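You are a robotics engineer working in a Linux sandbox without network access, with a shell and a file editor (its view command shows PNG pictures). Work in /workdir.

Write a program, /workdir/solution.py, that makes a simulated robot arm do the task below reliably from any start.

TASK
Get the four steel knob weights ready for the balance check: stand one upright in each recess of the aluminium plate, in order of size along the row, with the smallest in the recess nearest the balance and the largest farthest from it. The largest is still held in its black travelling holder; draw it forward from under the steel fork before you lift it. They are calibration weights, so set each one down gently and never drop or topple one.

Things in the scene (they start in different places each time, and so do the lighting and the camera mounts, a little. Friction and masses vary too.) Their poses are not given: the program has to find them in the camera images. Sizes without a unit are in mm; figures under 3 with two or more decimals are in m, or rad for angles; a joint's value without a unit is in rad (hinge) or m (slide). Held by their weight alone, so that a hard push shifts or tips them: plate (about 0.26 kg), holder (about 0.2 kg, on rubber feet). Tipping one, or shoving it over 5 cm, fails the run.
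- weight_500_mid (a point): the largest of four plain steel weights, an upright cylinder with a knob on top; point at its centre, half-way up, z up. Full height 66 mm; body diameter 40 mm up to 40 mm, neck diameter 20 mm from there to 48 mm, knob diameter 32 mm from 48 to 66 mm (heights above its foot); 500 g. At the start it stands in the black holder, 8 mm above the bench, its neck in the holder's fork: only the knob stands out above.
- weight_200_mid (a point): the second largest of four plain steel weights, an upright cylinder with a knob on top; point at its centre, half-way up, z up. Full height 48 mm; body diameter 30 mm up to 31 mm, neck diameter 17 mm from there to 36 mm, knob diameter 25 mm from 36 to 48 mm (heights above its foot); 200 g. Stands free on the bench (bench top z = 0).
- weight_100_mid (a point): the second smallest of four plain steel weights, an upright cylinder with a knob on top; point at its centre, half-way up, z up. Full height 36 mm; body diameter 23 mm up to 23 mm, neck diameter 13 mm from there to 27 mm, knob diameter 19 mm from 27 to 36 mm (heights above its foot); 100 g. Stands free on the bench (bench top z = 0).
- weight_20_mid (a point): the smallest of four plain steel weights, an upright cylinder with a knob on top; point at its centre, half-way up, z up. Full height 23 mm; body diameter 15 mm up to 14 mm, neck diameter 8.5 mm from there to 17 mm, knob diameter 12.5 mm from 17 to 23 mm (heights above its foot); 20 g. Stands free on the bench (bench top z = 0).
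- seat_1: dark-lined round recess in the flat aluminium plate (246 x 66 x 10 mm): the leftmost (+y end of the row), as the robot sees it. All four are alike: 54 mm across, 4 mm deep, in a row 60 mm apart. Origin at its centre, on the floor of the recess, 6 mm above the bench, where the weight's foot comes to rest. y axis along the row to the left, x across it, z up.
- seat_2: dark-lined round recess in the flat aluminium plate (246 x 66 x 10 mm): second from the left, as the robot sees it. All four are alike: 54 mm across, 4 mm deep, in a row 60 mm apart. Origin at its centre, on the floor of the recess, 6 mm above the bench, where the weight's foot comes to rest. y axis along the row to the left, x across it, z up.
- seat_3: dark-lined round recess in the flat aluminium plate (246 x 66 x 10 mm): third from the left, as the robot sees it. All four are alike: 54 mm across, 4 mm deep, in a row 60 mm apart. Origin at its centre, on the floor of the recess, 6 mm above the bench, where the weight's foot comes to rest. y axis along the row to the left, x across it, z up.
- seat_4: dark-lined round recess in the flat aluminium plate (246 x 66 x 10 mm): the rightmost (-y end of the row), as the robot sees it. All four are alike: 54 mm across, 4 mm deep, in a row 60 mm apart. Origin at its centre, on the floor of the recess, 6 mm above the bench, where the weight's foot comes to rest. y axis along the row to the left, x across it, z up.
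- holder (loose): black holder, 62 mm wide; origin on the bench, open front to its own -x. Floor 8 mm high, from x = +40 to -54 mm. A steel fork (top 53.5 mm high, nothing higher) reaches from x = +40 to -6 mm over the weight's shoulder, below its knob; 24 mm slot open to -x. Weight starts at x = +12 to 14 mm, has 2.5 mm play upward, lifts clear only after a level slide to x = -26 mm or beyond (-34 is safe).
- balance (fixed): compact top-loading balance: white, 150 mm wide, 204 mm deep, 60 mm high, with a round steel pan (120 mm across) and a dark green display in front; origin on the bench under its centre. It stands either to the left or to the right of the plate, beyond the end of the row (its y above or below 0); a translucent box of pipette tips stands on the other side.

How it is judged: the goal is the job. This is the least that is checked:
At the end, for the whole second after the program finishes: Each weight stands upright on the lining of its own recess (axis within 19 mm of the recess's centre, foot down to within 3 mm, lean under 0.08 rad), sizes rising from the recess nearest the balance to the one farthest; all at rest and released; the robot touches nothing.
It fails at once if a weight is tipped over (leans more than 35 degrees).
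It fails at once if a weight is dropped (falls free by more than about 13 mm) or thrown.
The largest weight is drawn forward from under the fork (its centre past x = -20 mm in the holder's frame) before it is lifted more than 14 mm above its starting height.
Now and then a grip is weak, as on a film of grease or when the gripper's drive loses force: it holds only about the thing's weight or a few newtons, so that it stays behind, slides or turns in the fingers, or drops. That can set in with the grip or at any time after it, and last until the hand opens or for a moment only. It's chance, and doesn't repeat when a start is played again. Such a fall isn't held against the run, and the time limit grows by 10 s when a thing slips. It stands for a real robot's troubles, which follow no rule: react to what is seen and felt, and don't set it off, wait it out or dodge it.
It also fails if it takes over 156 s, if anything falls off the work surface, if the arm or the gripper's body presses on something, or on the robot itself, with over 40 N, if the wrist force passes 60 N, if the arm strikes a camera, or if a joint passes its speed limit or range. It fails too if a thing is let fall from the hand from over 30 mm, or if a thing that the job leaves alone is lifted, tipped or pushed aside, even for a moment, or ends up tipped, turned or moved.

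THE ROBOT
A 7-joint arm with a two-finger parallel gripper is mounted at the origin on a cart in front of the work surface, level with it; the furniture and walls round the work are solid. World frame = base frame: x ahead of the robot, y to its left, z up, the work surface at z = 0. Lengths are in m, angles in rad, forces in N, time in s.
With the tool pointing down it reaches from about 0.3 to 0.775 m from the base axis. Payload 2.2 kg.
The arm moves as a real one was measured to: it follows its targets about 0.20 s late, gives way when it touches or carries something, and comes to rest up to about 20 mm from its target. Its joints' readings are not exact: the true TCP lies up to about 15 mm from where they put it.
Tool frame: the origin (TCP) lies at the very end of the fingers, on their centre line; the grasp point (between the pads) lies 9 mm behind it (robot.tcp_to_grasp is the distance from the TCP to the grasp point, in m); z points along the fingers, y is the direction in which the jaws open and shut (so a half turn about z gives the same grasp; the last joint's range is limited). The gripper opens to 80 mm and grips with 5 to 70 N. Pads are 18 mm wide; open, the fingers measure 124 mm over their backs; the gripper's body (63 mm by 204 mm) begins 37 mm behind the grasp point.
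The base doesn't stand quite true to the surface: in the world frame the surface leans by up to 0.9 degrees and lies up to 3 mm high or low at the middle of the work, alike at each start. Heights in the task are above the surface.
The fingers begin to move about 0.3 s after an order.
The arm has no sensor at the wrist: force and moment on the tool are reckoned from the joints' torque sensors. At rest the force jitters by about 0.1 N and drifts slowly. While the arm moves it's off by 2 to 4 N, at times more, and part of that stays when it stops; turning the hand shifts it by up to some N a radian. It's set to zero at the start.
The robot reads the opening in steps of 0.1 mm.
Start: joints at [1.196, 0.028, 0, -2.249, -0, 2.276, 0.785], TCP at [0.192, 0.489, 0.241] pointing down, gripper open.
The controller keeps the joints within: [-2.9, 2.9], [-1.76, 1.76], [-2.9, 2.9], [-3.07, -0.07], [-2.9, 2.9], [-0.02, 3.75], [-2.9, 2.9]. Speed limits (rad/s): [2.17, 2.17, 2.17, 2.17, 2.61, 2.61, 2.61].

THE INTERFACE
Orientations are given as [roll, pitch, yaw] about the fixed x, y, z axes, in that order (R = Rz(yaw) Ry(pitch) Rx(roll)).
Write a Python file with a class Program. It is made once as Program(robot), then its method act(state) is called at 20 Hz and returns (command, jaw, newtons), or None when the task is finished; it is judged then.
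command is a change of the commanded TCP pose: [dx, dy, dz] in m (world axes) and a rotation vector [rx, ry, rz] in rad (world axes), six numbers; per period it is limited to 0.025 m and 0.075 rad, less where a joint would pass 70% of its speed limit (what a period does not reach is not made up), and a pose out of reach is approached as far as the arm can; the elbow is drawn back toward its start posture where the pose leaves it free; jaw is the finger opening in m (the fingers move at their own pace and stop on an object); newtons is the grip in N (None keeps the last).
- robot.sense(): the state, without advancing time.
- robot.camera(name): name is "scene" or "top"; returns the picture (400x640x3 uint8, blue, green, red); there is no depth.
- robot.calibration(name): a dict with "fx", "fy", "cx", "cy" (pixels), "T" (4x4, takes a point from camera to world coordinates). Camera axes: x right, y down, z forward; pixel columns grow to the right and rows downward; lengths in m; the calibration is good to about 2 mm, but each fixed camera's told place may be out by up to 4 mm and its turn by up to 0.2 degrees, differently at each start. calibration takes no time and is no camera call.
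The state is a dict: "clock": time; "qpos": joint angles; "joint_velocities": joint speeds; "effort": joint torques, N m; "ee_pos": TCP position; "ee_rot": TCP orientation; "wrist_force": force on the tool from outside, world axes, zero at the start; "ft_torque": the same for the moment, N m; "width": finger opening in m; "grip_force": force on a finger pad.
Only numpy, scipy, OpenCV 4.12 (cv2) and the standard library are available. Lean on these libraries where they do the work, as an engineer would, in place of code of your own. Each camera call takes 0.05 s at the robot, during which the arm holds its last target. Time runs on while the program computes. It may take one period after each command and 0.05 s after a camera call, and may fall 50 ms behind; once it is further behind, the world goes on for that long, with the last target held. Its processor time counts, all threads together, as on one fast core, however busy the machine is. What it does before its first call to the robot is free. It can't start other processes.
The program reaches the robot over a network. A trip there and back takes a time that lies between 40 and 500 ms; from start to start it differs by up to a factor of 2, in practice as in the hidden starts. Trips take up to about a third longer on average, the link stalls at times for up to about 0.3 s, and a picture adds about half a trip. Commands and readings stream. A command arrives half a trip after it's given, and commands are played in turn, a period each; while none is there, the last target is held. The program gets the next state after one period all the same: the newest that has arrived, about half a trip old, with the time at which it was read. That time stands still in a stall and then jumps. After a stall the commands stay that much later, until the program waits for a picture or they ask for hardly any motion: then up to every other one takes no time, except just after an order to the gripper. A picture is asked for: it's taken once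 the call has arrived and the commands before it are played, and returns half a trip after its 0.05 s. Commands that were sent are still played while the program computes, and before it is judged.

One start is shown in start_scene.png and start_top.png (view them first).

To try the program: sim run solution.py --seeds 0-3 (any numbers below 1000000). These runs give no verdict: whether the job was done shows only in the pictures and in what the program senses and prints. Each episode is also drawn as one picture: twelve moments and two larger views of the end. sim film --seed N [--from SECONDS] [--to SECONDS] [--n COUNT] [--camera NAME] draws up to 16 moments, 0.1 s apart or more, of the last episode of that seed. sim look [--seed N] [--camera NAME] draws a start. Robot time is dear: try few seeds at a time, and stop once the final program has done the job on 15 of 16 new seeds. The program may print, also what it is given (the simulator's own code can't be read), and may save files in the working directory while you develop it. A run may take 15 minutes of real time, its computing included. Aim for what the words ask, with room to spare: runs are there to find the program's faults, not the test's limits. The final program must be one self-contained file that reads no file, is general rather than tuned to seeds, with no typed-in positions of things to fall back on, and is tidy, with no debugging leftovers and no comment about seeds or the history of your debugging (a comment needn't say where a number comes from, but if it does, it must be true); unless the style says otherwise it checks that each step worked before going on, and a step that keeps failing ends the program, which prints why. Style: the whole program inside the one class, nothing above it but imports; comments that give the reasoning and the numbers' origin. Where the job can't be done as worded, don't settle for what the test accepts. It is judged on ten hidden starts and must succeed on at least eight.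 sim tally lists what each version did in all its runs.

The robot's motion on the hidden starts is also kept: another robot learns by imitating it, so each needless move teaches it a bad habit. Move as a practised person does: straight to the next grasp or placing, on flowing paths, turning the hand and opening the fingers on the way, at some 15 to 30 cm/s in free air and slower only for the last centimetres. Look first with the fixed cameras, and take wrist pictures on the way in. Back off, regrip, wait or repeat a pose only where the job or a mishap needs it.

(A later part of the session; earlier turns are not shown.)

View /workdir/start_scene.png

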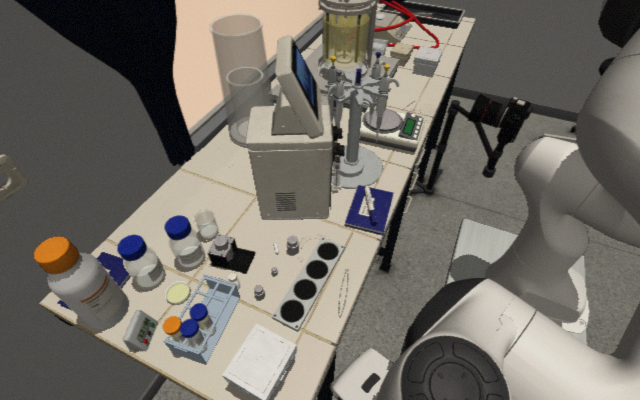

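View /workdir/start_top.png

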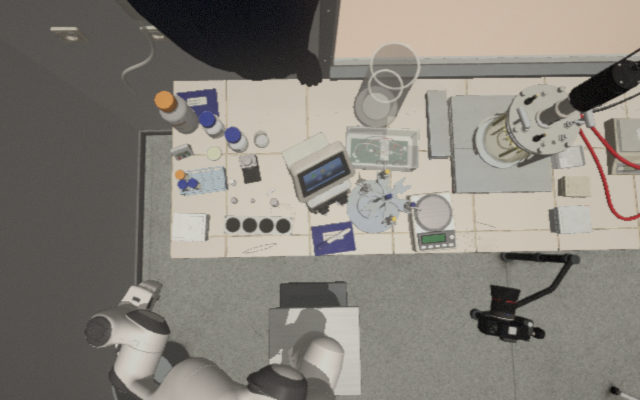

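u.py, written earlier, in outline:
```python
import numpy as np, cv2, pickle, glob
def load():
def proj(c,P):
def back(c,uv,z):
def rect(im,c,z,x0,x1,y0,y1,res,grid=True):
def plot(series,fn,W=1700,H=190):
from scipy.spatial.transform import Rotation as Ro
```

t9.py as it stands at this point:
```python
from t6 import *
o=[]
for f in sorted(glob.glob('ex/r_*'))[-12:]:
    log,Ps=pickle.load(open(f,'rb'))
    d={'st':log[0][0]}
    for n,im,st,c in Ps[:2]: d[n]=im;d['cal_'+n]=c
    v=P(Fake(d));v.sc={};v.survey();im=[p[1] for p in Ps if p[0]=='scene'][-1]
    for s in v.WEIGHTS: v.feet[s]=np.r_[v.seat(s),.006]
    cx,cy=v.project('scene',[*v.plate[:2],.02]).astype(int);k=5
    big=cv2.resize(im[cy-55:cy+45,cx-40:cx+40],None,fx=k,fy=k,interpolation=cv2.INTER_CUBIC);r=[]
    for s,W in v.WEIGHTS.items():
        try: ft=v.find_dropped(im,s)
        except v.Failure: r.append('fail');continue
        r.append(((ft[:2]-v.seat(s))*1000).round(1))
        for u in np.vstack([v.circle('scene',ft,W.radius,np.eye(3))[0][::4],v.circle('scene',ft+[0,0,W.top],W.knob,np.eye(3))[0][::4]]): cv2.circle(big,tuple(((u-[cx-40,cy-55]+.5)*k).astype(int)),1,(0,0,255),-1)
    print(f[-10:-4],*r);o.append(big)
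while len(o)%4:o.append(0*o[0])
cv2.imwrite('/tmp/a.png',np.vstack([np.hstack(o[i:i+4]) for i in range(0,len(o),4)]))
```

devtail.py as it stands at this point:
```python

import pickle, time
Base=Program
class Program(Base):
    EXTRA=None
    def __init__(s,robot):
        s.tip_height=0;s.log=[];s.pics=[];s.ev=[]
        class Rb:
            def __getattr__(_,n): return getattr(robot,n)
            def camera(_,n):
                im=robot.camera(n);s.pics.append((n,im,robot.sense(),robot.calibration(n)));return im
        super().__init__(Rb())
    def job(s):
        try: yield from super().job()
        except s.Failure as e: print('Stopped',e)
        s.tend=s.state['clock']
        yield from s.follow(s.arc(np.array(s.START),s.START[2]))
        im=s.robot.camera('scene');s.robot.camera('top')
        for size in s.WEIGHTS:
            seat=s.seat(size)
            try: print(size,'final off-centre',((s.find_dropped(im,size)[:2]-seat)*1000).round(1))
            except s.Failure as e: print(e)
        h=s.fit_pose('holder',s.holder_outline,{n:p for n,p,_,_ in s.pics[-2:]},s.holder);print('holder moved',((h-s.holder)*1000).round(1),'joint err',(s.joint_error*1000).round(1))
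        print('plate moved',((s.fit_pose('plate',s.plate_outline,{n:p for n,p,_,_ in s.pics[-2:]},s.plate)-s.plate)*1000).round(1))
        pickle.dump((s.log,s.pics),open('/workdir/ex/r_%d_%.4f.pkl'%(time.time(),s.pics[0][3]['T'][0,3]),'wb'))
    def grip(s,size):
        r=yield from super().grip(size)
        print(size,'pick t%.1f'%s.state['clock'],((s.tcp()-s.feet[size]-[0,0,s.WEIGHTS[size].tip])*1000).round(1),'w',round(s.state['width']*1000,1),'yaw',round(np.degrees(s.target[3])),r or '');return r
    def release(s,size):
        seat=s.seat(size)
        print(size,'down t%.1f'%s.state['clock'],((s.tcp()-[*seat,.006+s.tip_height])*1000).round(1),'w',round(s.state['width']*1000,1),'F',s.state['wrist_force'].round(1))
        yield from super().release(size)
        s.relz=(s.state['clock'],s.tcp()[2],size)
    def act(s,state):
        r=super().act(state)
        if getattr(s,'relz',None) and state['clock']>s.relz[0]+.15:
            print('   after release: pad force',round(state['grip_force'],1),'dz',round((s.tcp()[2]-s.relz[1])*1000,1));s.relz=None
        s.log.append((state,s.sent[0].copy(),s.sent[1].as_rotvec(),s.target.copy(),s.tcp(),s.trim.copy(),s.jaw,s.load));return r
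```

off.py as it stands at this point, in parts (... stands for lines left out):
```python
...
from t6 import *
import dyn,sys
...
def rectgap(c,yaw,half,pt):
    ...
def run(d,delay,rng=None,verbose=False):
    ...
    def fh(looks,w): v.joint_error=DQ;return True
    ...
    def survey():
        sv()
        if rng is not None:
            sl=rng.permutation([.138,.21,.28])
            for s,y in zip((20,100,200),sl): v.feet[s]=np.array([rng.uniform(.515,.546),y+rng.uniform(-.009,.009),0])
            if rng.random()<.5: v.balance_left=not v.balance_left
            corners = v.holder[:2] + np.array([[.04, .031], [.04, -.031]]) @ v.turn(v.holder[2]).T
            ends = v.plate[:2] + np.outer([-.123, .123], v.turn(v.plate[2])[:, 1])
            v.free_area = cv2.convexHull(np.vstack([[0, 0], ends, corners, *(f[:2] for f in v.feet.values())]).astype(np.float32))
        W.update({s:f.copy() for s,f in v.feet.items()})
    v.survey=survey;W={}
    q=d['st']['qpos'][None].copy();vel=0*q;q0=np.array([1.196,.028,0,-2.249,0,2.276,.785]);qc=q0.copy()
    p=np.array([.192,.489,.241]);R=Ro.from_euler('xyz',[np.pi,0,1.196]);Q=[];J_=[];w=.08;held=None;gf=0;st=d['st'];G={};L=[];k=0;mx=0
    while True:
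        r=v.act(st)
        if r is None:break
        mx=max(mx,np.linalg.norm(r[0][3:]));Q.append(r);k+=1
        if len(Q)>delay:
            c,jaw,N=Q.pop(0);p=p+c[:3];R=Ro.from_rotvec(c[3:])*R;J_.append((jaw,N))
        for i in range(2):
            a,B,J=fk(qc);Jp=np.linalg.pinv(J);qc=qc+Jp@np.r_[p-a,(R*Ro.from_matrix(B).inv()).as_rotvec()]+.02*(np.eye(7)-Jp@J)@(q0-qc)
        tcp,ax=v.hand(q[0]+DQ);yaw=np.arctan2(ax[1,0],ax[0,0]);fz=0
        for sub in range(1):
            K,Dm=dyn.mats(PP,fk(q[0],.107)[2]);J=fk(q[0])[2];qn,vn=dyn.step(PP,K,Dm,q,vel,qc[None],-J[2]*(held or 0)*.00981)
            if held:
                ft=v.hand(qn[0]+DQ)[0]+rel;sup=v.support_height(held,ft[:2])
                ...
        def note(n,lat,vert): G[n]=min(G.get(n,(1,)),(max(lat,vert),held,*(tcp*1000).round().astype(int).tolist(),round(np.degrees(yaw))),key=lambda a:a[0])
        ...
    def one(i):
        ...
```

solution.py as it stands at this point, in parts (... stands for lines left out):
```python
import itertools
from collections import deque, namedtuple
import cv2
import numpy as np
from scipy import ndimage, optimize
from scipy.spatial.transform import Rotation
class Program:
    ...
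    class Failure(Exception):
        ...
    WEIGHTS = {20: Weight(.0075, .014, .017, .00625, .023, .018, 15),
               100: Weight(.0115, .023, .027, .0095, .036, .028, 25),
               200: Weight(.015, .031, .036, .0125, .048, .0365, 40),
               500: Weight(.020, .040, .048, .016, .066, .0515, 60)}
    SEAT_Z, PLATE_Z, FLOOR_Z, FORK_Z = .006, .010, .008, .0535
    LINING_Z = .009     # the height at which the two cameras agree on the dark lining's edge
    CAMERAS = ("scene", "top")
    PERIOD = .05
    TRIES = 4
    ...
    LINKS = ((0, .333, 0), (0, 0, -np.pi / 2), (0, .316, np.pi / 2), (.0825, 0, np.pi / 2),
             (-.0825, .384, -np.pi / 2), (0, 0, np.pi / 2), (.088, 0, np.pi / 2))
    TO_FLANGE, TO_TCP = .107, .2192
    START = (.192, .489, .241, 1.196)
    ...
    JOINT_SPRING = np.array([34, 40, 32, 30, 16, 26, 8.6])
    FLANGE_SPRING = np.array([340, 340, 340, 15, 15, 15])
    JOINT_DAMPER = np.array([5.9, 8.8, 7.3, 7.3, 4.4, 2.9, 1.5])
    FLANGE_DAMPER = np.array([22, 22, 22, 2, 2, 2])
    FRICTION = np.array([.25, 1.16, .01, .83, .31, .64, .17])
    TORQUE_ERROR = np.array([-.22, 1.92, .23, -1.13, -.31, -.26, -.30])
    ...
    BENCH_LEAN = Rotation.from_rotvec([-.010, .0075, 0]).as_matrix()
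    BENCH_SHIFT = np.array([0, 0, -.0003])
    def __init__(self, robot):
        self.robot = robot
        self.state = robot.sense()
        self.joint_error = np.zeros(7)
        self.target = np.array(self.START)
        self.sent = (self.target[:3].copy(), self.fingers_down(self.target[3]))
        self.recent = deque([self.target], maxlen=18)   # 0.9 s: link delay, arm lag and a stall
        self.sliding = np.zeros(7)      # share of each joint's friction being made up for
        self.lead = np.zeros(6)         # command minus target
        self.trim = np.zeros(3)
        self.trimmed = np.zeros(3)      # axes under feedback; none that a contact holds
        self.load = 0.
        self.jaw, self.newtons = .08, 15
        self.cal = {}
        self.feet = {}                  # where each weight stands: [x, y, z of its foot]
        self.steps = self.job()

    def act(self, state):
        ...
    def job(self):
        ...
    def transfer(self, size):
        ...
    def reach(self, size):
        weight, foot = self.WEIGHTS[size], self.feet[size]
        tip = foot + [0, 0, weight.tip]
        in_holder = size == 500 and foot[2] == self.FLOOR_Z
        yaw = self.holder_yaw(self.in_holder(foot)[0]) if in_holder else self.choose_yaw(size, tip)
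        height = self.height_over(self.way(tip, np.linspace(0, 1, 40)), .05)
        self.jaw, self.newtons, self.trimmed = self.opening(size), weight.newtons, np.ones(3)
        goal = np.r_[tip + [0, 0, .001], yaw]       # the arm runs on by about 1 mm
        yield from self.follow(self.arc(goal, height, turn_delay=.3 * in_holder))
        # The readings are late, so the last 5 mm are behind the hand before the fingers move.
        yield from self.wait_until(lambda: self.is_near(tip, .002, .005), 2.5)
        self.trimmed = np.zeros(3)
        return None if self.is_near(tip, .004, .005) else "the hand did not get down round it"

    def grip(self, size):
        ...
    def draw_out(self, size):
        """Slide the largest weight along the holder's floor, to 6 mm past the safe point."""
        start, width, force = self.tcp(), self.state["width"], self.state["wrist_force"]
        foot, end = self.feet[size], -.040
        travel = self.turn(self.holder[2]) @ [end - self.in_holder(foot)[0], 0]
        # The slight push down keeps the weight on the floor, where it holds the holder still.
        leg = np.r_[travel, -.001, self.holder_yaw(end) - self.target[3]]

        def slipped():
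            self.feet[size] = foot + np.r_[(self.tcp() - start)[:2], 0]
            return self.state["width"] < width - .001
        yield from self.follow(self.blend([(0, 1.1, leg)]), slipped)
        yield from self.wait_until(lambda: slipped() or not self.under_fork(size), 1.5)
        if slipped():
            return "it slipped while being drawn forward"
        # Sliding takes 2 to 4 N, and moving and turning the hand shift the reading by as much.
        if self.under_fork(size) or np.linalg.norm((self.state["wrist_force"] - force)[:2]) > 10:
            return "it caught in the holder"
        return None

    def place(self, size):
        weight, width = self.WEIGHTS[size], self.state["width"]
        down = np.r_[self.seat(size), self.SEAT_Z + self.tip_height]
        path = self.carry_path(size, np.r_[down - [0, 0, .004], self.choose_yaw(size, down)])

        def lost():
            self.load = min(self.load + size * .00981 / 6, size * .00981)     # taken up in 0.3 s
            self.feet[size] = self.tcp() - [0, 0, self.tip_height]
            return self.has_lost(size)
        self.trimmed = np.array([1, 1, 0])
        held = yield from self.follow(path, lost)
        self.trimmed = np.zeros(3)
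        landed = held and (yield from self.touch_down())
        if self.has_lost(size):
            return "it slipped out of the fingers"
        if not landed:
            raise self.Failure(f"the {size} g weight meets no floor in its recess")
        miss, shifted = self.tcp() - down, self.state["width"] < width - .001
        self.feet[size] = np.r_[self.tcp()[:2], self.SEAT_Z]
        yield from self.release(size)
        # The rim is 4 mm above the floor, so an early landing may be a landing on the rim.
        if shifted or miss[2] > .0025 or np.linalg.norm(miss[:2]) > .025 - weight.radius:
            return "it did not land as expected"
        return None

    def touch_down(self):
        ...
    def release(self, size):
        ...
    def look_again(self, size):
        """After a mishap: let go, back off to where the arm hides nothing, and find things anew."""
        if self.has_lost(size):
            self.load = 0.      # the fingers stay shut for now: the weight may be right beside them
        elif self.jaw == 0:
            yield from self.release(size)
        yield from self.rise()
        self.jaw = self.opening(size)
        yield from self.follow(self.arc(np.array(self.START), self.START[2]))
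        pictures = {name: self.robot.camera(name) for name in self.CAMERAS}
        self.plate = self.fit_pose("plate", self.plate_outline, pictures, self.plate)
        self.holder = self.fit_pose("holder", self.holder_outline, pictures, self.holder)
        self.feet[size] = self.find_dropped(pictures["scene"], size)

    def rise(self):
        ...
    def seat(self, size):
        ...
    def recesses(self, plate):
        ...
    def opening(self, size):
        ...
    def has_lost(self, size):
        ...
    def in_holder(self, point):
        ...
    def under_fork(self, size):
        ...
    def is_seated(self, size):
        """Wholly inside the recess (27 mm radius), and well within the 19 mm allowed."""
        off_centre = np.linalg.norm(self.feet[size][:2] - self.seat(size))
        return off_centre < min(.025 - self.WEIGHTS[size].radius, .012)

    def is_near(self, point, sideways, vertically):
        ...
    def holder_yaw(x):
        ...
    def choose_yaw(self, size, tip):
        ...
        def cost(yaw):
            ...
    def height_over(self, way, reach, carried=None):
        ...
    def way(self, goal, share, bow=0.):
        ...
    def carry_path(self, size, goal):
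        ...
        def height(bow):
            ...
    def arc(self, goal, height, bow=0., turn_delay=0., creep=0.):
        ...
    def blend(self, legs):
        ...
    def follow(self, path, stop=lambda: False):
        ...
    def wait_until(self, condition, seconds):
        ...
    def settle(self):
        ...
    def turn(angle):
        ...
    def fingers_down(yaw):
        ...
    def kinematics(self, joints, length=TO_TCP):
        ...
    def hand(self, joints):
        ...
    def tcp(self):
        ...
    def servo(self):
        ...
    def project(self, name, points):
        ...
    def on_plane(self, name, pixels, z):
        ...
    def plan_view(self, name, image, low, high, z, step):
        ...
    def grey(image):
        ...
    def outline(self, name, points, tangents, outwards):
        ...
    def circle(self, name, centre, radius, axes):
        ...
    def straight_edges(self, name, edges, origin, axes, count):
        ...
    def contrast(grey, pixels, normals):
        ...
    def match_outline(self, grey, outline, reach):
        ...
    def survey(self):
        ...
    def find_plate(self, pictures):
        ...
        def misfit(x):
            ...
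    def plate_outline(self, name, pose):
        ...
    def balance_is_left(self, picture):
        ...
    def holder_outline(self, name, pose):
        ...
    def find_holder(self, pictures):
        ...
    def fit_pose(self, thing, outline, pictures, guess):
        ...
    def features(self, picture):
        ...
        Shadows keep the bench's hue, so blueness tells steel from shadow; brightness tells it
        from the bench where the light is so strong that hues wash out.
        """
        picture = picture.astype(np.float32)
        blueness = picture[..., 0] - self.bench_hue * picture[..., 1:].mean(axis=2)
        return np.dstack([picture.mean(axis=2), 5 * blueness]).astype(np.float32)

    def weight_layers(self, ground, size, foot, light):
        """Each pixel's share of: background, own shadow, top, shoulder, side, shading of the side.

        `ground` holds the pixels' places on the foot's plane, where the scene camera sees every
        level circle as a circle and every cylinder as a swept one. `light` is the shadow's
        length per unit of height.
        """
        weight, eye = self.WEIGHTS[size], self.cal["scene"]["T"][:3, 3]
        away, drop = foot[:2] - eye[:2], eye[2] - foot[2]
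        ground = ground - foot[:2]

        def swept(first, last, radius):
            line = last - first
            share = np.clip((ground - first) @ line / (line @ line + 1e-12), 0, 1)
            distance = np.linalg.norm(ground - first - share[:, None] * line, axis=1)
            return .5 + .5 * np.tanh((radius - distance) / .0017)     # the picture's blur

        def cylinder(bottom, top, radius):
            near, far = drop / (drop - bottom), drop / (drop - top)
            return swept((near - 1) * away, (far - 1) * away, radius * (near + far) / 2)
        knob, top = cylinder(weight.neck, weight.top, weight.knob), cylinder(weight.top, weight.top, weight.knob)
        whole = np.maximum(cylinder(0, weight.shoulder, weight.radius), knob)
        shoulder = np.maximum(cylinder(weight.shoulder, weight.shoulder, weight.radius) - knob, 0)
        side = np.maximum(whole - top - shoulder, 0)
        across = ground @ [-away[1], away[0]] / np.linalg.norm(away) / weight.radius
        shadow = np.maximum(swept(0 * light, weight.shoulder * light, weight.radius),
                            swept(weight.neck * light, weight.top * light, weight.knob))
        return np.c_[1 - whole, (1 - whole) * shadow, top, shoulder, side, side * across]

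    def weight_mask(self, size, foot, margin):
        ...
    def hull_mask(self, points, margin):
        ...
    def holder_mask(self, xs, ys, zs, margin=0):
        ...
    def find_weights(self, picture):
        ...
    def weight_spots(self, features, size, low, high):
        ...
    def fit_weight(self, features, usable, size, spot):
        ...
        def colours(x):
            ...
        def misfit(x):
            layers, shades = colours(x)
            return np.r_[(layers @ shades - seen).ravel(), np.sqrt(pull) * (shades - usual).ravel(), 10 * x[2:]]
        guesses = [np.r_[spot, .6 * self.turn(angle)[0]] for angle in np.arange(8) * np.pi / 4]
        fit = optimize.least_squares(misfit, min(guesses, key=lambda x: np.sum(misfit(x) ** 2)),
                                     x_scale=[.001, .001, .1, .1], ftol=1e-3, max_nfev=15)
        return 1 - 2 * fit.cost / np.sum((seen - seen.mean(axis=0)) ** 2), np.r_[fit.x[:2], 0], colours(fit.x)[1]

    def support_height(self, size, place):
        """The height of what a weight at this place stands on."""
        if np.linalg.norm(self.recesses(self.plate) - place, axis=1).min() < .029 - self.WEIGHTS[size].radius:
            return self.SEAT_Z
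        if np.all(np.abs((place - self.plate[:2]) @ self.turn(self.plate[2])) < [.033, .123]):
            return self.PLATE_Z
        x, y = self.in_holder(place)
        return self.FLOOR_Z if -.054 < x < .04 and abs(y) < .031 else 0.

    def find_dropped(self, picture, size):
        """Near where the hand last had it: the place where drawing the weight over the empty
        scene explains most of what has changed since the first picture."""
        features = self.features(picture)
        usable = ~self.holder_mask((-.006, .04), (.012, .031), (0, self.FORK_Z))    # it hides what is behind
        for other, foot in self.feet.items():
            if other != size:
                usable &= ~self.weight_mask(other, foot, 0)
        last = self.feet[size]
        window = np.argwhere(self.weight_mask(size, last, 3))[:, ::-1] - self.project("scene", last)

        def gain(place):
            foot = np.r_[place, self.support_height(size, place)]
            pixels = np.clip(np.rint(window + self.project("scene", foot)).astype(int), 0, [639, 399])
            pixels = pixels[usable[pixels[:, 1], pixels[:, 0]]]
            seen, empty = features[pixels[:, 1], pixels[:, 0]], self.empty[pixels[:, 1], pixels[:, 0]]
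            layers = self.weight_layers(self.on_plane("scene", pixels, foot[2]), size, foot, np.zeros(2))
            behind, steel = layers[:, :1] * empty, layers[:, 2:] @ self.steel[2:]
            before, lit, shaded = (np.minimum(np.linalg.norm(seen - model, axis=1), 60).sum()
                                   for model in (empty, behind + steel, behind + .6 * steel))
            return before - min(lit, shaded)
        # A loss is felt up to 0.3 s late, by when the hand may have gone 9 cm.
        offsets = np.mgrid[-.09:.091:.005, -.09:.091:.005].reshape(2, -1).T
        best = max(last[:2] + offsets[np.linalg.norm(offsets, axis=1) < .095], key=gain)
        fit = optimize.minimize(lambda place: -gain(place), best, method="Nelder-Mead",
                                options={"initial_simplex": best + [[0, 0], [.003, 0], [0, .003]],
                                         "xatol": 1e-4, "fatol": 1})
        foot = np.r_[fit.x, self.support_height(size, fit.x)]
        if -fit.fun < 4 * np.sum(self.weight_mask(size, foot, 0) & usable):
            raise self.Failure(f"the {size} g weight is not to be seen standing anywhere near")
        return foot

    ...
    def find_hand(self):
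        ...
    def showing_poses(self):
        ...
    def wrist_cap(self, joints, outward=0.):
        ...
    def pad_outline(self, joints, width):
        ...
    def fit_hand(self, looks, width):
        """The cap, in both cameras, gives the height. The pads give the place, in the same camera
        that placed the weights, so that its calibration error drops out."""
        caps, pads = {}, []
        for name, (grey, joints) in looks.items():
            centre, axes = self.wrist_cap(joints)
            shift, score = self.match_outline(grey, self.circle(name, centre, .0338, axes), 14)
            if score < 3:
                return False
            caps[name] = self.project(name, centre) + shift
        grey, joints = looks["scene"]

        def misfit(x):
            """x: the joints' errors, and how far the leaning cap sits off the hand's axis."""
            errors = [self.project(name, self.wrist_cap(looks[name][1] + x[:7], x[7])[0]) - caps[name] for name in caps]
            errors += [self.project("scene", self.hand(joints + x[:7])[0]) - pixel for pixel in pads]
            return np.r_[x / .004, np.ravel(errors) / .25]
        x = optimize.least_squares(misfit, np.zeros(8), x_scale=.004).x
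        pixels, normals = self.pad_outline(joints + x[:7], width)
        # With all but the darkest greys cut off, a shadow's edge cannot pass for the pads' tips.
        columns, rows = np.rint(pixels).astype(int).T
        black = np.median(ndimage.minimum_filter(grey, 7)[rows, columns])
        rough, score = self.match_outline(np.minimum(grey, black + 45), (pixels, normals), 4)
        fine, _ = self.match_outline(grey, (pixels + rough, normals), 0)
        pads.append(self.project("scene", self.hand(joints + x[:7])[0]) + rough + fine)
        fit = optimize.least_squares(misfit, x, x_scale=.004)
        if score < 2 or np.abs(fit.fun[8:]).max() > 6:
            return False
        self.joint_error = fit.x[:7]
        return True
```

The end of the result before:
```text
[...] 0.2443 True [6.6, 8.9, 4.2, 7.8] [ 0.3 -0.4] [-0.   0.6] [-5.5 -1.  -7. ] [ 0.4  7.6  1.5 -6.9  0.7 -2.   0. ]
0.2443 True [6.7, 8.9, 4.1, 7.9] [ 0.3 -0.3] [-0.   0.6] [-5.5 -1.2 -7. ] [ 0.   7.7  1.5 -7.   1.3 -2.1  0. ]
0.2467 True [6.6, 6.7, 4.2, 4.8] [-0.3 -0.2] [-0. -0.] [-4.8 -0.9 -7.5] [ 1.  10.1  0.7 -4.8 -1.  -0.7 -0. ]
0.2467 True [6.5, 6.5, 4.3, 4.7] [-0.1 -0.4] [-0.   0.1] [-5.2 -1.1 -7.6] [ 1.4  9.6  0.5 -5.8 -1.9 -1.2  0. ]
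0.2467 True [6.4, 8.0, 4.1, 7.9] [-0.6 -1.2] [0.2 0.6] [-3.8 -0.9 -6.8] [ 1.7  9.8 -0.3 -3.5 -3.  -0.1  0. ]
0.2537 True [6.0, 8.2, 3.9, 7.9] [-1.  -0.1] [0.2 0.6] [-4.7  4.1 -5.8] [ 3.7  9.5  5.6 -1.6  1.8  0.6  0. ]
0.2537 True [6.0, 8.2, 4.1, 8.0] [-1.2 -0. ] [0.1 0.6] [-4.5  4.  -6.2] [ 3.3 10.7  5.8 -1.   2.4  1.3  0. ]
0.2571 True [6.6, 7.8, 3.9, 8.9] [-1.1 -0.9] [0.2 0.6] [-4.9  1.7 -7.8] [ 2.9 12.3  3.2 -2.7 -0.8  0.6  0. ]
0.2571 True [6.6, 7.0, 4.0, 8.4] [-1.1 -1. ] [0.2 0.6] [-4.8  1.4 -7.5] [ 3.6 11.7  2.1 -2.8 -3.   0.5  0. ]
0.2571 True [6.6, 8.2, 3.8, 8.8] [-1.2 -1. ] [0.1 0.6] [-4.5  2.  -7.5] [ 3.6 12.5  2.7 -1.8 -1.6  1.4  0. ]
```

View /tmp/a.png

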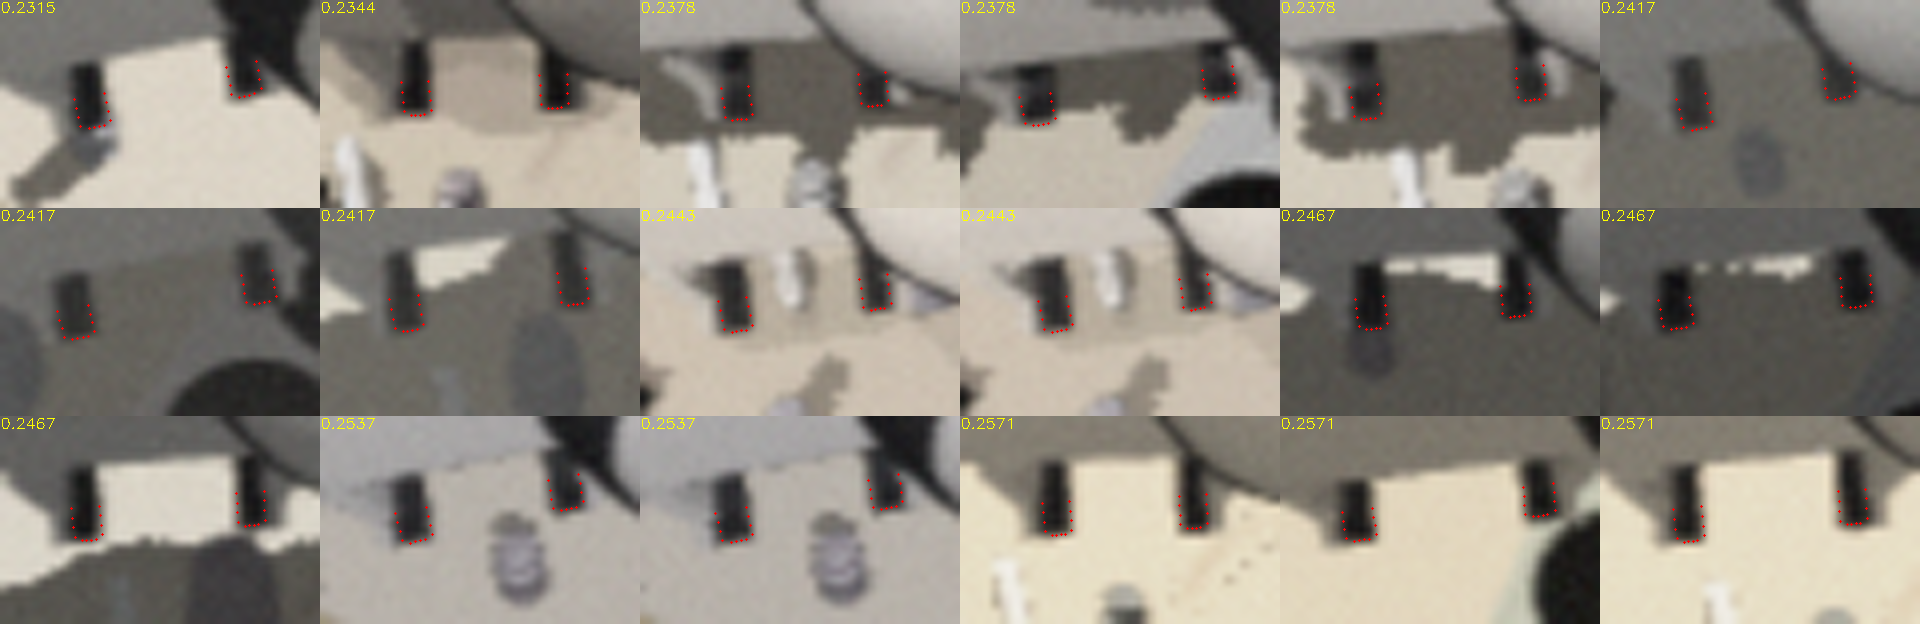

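```bash
cd /workdir; sed -i 's/(pixels + rough, normals), 0)/(pixels + rough, normals), .5)/' solution.py; cat > inj.py <<'E'

B2=Program
class Program(B2):
    def place(s,size):
        if size in FAULT and FAULT[size][0]=='place': s.arm=[size,*FAULT.pop(size)[1:]]
        return (yield from super().place(size))
    def draw_out(s,size):
        if size in FAULT and FAULT[size][0]=='slide': s.arm=[size,*FAULT.pop(size)[1:]]
        return (yield from super().draw_out(size))
    def has_lost(s,size): return super().has_lost(size)
    def find_dropped(s,im,size):
        f=super().find_dropped(im,size);print('   found',size,(f*1000).round(1),'from',(s.feet[size]*1000).round());return f
    def act(s,state):
        r=super().act(state);a=getattr(s,'arm',None)
        if r and a:
            a[1]-=1
            if -a[2]<a[1]<=0: return r[0],2*s.WEIGHTS[a[0]].knob+.002,r[2]
        return r
E
mk(){ (cat solution.py devtail.py; echo "FAULT=$1"; cat inj.py) > devi.py; }
mk "{20:('place',0,9),100:('place',0,9),200:('place',0,10),500:('place',0,12)}"; sim run devi.py --seeds 4 | grep -v "after rel"
mk "{200:('place',13,5),500:('slide',4,14)}"; sim run devi.py --seeds 5 | grep -v "after rel"
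```

```text
seed 4: ran (74.62 s, 3.46 s of it while the program computed)
  peaks (forces smoothed over 0.04 s; joint_speed as a share of its limit): {'wrist_N': 5.61, 'joint_speed': 0.49}
  printed:
    20 pick t5.8 [ 1.8 -0.2 -1.4] w 11.5 yaw 105 
    20 g: it slipped out of the fingers; looking again
       found 20 [530.2 141.6   0. ] from [526. 145.  31.]
    20 pick t15.6 [ 0.3  0.9 -0.5] w 11.5 yaw 90 
    20 down t18.5 [ 1.   0.9 -0.1] w 11.5 F [ 3.8 -2.1  2.6]
    20 g seated at 19.0 s
    100 pick t21.3 [ 0.9 -1.  -0.2] w 18.1 yaw 72 
    100 g: it slipped out of the fingers; looking again
       found 100 [533. 286.   0.] from [529. 279.  31.]
    100 pick t30.5 [ 0.2  0.4 -0.1] w 18.1 yaw 72 
    100 down t33.3 [ 1.4  1.3 -0. ] w 18.1 F [ 0.6 -0.4  2.3]
    100 g seated at 33.8 s
    200 pick t36.3 [ 0.6  0.3 -0.2] w 24.5 yaw 90 
    200 g: it slipped out of the fingers; looking again
       found 200 [540.5 213.7   0. ] from [531. 209.  34.]
    200 pick t45.9 [ 0.6  0.2 -0.1] w 24.0 yaw 90 
    200 down t48.7 [1.8 1.3 0.1] w 24.0 F [2.1 0.2 0.1]
    200 g seated at 49.1 s
    500 pick t52.3 [ 0.3 -0.6 -0.8] w 31.0 yaw 42 
    500 g: it slipped out of the fingers; looking again
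       found 500 [598.3 210.    8. ] from [579. 193.  39.]
    500 pick t63.8 [ 0.9 -0.3 -0.4] w 31.0 yaw 60 
    500 down t67.0 [2.6 0.6 0.1] w 31.0 F [ 3.1 -1.1 -2.2]
    500 g seated at 67.5 s
       found 20 [449.4 269.7   6. ] from [451. 271.   6.]
    20 final off-centre [-0.7 -0.3]
       found 100 [443.7 211.3   6. ] from [446. 212.   6.]
    100 final off-centre [-0.4  1.1]
       found 200 [438.5 151.    6. ] from [440. 152.   6.]
    200 final off-centre [0.4 0.4]
       found 500 [434.6  91.2   6. ] from [435.  91.   6.]
    500 final off-centre [2.5 0.4]
    holder moved [ 0.9 -0.3  6.5] joint err [ 2.5  7.6  2.6 -7.9 -0.7 -2.5  0. ]
    plate moved [ 0.1 -0.1  2.5]
seed 4 drawn, picture: /workdir/pics/film_40_4.png
1 run
seed 5: ran (53.53 s, 2.68 s of it while the program computed)
  peaks (forces smoothed over 0.04 s; joint_speed as a share of its limit): {'wrist_N': 5.62, 'joint_speed': 0.5}
  printed:
    20 pick t5.8 [ 0.9  0.4 -0.4] w 11.5 yaw 123 
    20 down t8.5 [1.7 0.1 0. ] w 11.5 F [-0.7 -1.6  2.8]
    20 g seated at 9.0 s
    100 pick t12.0 [ 0.5  0.5 -0.2] w 18.1 yaw 84 
    100 down t14.8 [1.3 1.1 0.1] w 18.1 F [-1.3 -1.7  1.5]
    100 g seated at 15.3 s
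    200 pick t17.9 [ 0.8 -0.7 -0.3] w 24.0 yaw 66 
    200 g: it slipped out of the fingers; looking again
       found 200 [513.6 257.8   0. ] from [478. 204.  33.]
    200 pick t27.6 [ 0.3  0.8 -0.1] w 24.0 yaw 78 
    200 down t30.3 [ 3.6 -0.7  4.4] w 23.8 F [-1.9 -2.4  5. ]
    200 g: it did not land as expected; looking again
       found 200 [441.9 160.1   6. ] from [442. 161.   6.]
    200 g seated at 34.6 s
    500 pick t40.1 [ 0.2  0.4 -1.1] w 31.0 yaw 42 
    500 down t44.6 [3.7 0.6 3.6] w 30.9 F [-1.2 -3.3  0.9]
    500 g: it did not land as expected; looking again
       found 500 [438.4 106.    6. ] from [439. 103.   6.]
    500 g seated at 49.2 s
       found 20 [444.9 281.3   6. ] from [447. 282.   6.]
    20 final off-centre [ 0.1 -0.7]
       found 100 [441.8 220.6   6. ] from [443. 223.   6.]
    100 final off-centre [-0.  -1.5]
       found 200 [441.6 159.8   6. ] from [442. 160.   6.]
    200 final off-centre [ 2.6 -2.4]
       found 500 [438.5 106.2   6. ] from [438. 106.   6.]
    500 final off-centre [2.5 4. ]
    holder moved [-0.  0. -0.] joint err [ 1.3 12.6  1.9 -0.9 -0.2  1.4  0. ]
    plate moved [-0.  0. -0.]
seed 5 drawn, picture: /workdir/pics/film_41_5.png
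1 run
```

```bash
cd /workdir; python3 - <<'E'
from u import *
np.set_printoptions(suppress=True,precision=1,linewidth=200)
log,P=pickle.load(open(sorted(glob.glob('ex/r_*'))[-1],'rb'))
w=None
for l in log:
    s=l[0]
    if 27<s['clock']<45.2 and s['grip_force']>1 and (s['width']!=w or 44<s['clock']<44.7): print(round(s['clock'],2),l[3][:3]*1000,l[4]*1000,s['wrist_force'],round(s['width']*1000,2),round(s['grip_force'],1))
    w=s['width']
o=[]
for n,im,st,c in P[4:]:
    if n=='scene':
        cx,cy=proj(c,[.48,.19,.02]).astype(int);o.append(cv2.resize(im[cy-50:cy+45,cx-40:cx+40],None,fx=6,fy=6,interpolation=cv2.INTER_CUBIC))
cv2.imwrite('/tmp/a.png',np.hstack(o))
E
```

View /tmp/a.png

```text
27.58 [513.6 257.8  37.7] [513.9 258.6  36.4] [ 0.2 -1.7 -0.7] 24.05 40.1
27.92 [513.6 257.8  59.9] [514.  258.6  36.5] [ 1.  -1.7 -1.3] 24.19 29.9
27.97 [513.3 257.4  62.5] [514.1 258.6  36.9] [ 0.6 -1.6 -0.9] 24.46 14.7
28.08 [510.7 254.1  64.4] [514.  258.5  40.8] [ 0.1 -1.1 -2.8] 23.91 40.2
28.12 [508.  250.5  64.4] [513.8 258.5  43.3] [-0.1 -1.5 -4. ] 23.77 40.0
30.73 [442.4 161.3  46.8] [442.4 161.4  46.8] [-2.  -2.2  4.7] 23.91 22.9
40.14 [636.8 197.1  60.5] [637.  197.5  58.4] [ 2.  -1.3  0.7] 31.0 59.9
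40.89 [592.4 209.6  59.6] [634.2 198.   58.5] [ 2.7 -0.7  2.1] 31.83 5.1
41.64 [585.9 211.5  62.5] [588.9 210.4  58.4] [ 2.8 -0.7 -1.6] 30.86 60.0
44.04 [435.7 102.1  52.9] [436.6 102.1  60.1] [-2.1 -3.4  1.1] 30.86 60.0
44.09 [435.7 102.1  52.7] [437.3 102.2  60.1] [-0.4 -2.6 -3. ] 30.86 60.0
44.13 [435.7 102.1  52.5] [437.9 102.3  60.3] [ 0.3 -2.6 -4.3] 30.86 60.0
44.19 [435.7 102.1  52.5] [438.2 102.5  60.2] [-0.5 -3.6 -1.9] 30.86 60.0
44.23 [435.7 102.1  52.4] [438.5 102.5  60.1] [-0.  -3.6 -1.7] 30.86 60.0
44.28 [435.7 102.1  52.4] [438.8 102.6  60.1] [-0.1 -3.5 -0.7] 30.86 60.0
44.34 [435.7 102.1  52.4] [439.  102.7  60.1] [-0.6 -3.8  0.1] 30.86 60.0
44.38 [435.7 102.1  52.4] [439.  102.7  60.1] [-0.7 -3.5  0. ] 30.86 60.0
44.43 [435.7 102.1  52.4] [439.2 102.7  60.1] [-0.6 -3.6  0.2] 30.86 60.0
44.48 [435.7 102.1  52.4] [439.3 102.7  60.1] [-1.1 -3.8  0.9] 30.86 60.0
44.53 [435.7 102.1  52.4] [439.3 102.7  60. ] [-1.1 -3.9  0.8] 30.86 60.0
44.58 [435.7 102.1  52.4] [439.4 102.7  60. ] [-1.  -3.6  1.2] 30.86 60.0
44.63 [436.8 102.3  54.7] [439.4 102.7  60. ] [-1.2 -3.3  0.9] 30.86 60.0
44.68 [438.  102.5  57. ] [439.5 102.8  60. ] [-1.  -3.5  0.7] 30.86 60.0
```

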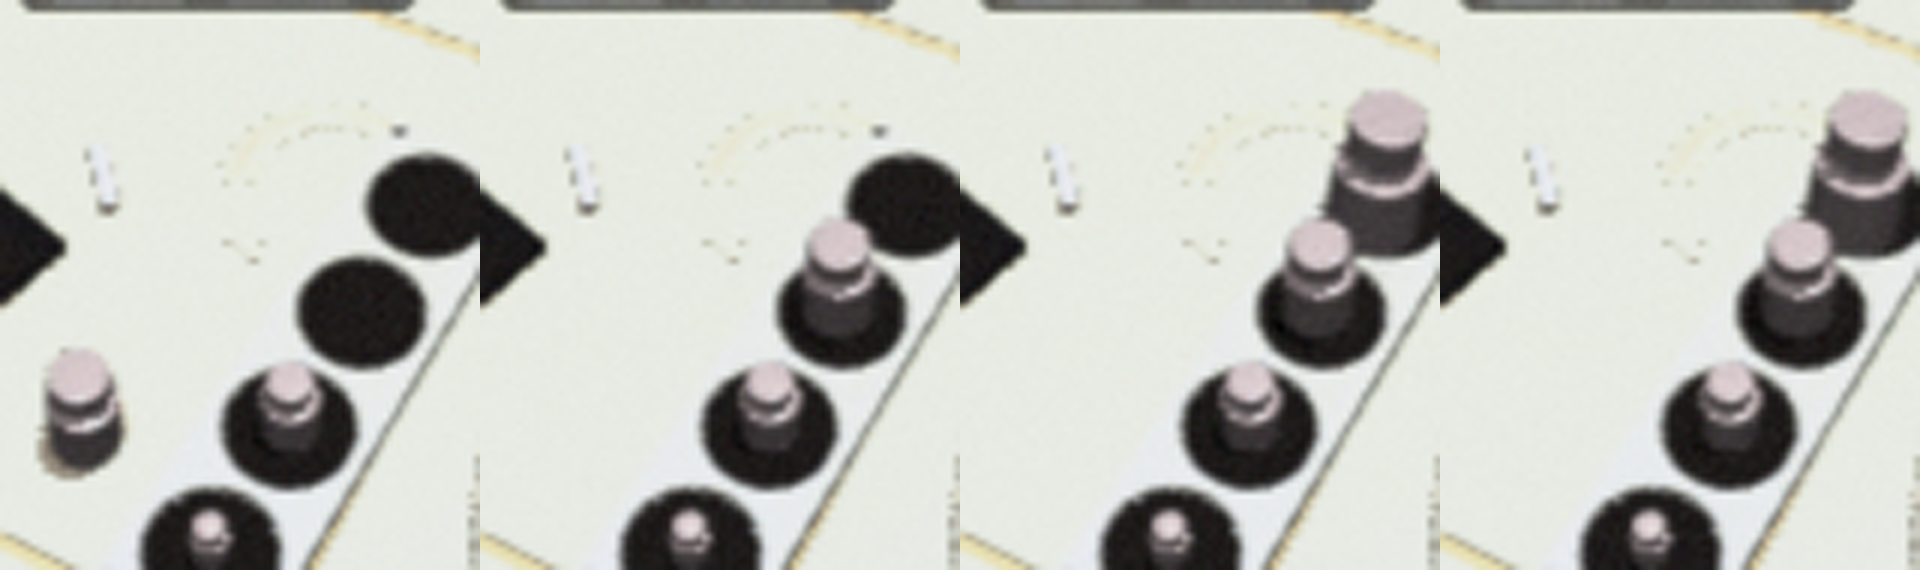

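```bash
cd /workdir; python3 - <<'E'
s=open('solution.py').read()
def R(a,b):
    global s
    assert a in s,a
    s=s.replace(a,b)
a=s.index("    def support_height(");b=s.index("    def find_dropped(")
s=s[:a]+'''    def rest(self, size, place):
        """How a weight rests with its foot at this place: [x, y, z of the foot], and its lean
        (sideways shift per unit of height), which is zero unless it straddles a step."""
        radius, upright = self.WEIGHTS[size].radius, np.zeros(2)
        inward = min(self.recesses(self.plate) - place, key=np.linalg.norm)
        off_centre = np.linalg.norm(inward)
        if off_centre <= .027 - radius:
            return np.r_[place, self.SEAT_Z], upright
        # It tips into the recess about the chord where the foot's circle crosses the rim.
        chord = (.027 ** 2 - off_centre ** 2 - radius ** 2) / (2 * off_centre)
        if chord > 0:
            slope = (self.PLATE_Z - self.SEAT_Z) / (radius + chord)
            return np.r_[place, self.SEAT_Z + slope * radius], slope * inward / off_centre
        axes = self.turn(self.plate[2])
        across, along = (place - self.plate[:2]) @ axes
        beyond = abs(across) - .033
        if abs(along) < .123 and beyond <= 0:
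            return np.r_[place, self.PLATE_Z], upright
        if abs(along) < .123 and beyond < radius:
            slope = self.PLATE_Z / (radius + beyond)
            return np.r_[place, slope * radius], slope * np.sign(across) * axes[:, 0]
        x, y = self.in_holder(place)
        return np.r_[place, self.FLOOR_Z if -.054 < x < .04 and abs(y) < .031 else 0], upright

'''+s[b:]
R('''        scene explains most of what has changed since the first picture."""''','''        scene explains most of what has changed since the first picture. Returns foot and lean."""''')
R("self.weight_mask(size, last, 3))[:, ::-1]","self.weight_mask(size, last, 5))[:, ::-1]")
R('''            foot = np.r_[place, self.support_height(size, place)]
''','''            foot, lean = self.rest(size, place)
''')
R("foot[2]), size, foot, np.zeros(2))","foot[2]), size, foot, np.zeros(2), lean)")
a=s.index("        offsets = np.mgrid[-.09");b=s.index("        if -fit.fun < 4")
s=s[:a]+'''        offsets = np.mgrid[-.09:.091:.005, -.09:.091:.005].reshape(2, -1).T
        places = sorted(last[:2] + offsets[np.linalg.norm(offsets, axis=1) < .095], key=gain)
        # The gain jumps where the weight would begin to lean, so refine from several places.
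        fit = min((optimize.minimize(lambda place: -gain(place), start, method="Nelder-Mead",
                                     options={"initial_simplex": start + [[0, 0], [.002, 0], [0, .002]],
                                              "xatol": 2e-4, "fatol": 5})
                   for start in places[-5:]), key=lambda fit: fit.fun)
        foot, lean = self.rest(size, fit.x)
'''+s[b:]
R('''standing anywhere near")
        return foot
''','''standing anywhere near")
        return foot, lean
''')
R("def weight_layers(self, ground, size, foot, light):","def weight_layers(self, ground, size, foot, light, lean=np.zeros(2)):")
R('''            return swept((near - 1) * away, (far - 1) * away, radius * (near + far) / 2)''','''            return swept(near * (away + lean * bottom) - away, far * (away + lean * top) - away,
                         radius * (near + far) / 2)''')
R('''        self.feet[size] = self.find_dropped(pictures["scene"], size)''','''        self.feet[size], self.lean = self.find_dropped(pictures["scene"], size)''')
R('''        self.steps = self.job()''','''        self.lean = np.zeros(2)         # of the weight being moved, if a mishap left it on a step
        self.steps = self.job()''')
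R('''        tip = foot + [0, 0, weight.tip]
''','''        tip = foot + np.r_[self.lean * (weight.tip + weight.top) / 2, weight.tip]
''')
R('''        """Wholly inside the recess (27 mm radius), and well within the 19 mm allowed."""''','''        """Flat on the floor of its recess, and well within the 19 mm allowed."""''')
R('''        return off_centre < min(.025 - self.WEIGHTS[size].radius, .012)''','''        return not self.lean.any() and off_centre < min(.026 - self.WEIGHTS[size].radius, .012)''')
R('''        weight, width = self.WEIGHTS[size], self.state["width"]
        down = np.r_[self.seat(size), self.SEAT_Z + self.tip_height]
        path = self.carry_path(size, np.r_[down - [0, 0, .004], self.choose_yaw(size, down)])
''','''        weight, width = self.WEIGHTS[size], self.state["width"]
        # The pads right a leaning weight only in the jaws' direction; aim its foot at the centre.
        along_pads = self.turn(self.target[3])[:, 0]
        overhang = (self.lean @ along_pads) * along_pads * self.tip_height
        down = np.r_[self.seat(size) + overhang, self.SEAT_Z + self.tip_height]
        # The target is 4 mm below the floor; pressing there pushes the hand 1.5 mm forward.
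        path = self.carry_path(size, np.r_[down - [.0015, 0, .004], self.choose_yaw(size, down)])
''')
R('''            return "it did not land as expected"
        return None
''','''            return "it did not land as expected"
        return "it was picked up leaning" if self.lean.any() else None
''')
R('''        start, width, force = self.tcp(), self.state["width"], self.state["wrist_force"]
''','''        start, force, widths = self.tcp(), self.state["wrist_force"], []
''')
R('''            return self.state["width"] < width - .001
        yield from self.follow(self.blend([(0, 1.1, leg)]), slipped)''','''            # Once settled, a firm grip does not change its reading by even one step.
            widths.append(self.state["width"])
            return np.ptp(widths[4:] or [0]) > .0001
        yield from self.follow(self.blend([(0, 1.1, leg)]), slipped)''')
open('solution.py','w').write(s)
s=open('t9.py').read()
R("try: ft=v.find_dropped(im,s)","try: ft,ln=v.find_dropped(im,s)");R(".round(1))\n",".round(1))\n        if ln.any(): r.append(('LEAN',ln))\n");R("ft+[0,0,W.top]","ft+[*(ln*W.top),W.top]");R("[-12:]","[-16:]")
open('t9.py','w').write(s)
s=open('devtail.py').read()
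R("try: print(size,'final off-centre',((s.find_dropped(im,size)[:2]-seat)*1000).round(1))","try: f,ln=Base.find_dropped(s,im,size);print(size,'final off-centre',((f[:2]-seat)*1000).round(1),'LEANING' if ln.any() else '')")
open('devtail.py','w').write(s)
s=open('inj.py').read()
R("(f*1000).round(1)","(f[0]*1000).round(1),f[1].round(2)");open('inj.py','w').write(s)
s=open('off.py').read()
R("v.support_height(held,ft[:2])","(.006 if ft[0]<.46 else v.rest(held,ft[:2])[0][2])");open('off.py','w').write(s)
E
time OMP_NUM_THREADS=1 python3 t9.py; python3 - <<'E'
from u import *
for f in sorted(glob.glob('ex/r_*')):
    log,P=pickle.load(open(f,'rb'));L=[l[0]['width'] for l in log if l[0]['grip_force']>30 and l[0]['width']>.03 and l[4][2]<.061 and l[4][0]>.57]
    print(np.round(L[:3],5),sorted(set(np.round(L[4:],5).tolist())))
E
```

View /tmp/a.png

```text
0.2571 [ 1.3 -0.2] [ 1.6 -1.8] [0.9 0.7] [2. 2.]
0.2417 [0.9 0.6] [ 0.9 -2. ] [0.8 0.6] [-2.5 -0.2]
0.2315 [ 2.5 -1.7] [ 1.9 -0.5] [ 1.8 -1.4] [ 2. -1.]
0.2344 [-0.5  1.9] [ 1.4 -0.2] [2. 1.] [2.3 1.6]
0.2443 [-8.3 -2.2] [ 1.1 -1.1] [0.6 0.6] [ 2.  -1.1]
0.2537 [0.2 3.2] [10.1  1.3] [0.6 1.4] [ 2.3 -0. ]
0.2443 [ 1.7 -0.7] [ 1.1 -1.1] [0.5 0.9] [ 2.1 -1.7]
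0.2537 [0.  2.4] [0.3 1.5] [0.4 0.4] [ 2.3 -0.2]
0.2467 [ 0.9 -1. ] [ 1.2 -0.4] [ 2.  -0.3] [3.8 0.9]
0.2378 [4.1 1.9] [4.8 0.6] [4.3 2.7] [ 4.5 -0.6]
0.2535 [-0.7 -0.3] [-0.3  0.9] [0.6 0.3] [2.6 0.3]
0.2477 [-0.  -0.8] [-0.  -1.6] [ 2.9 -2.3] [ 3.6 11.9] ('LEAN', array([-0.043, -0.142]))
[0.031 0.031 0.031] [0.031, 0.03114, 0.03127]
[0.031 0.031 0.031] [0.031]
[0.031 0.031 0.031] [0.031, 0.03114, 0.03127]
[0.031 0.031 0.031] [0.031]
[0.031 0.031 0.031] [0.031]
[0.031 0.031 0.031] [0.031]
[0.031 0.031 0.031] [0.031]
[0.031 0.031 0.031] [0.031]
[0.031 0.031 0.031] [0.031]
[0.031 0.031 0.031] [0.031]
[0.031 0.031 0.031] [0.031]
[0.031 0.031 0.031] [0.03086, 0.031]

real	0m54.553s
user	0m54.024s
sys	0m0.487s
```

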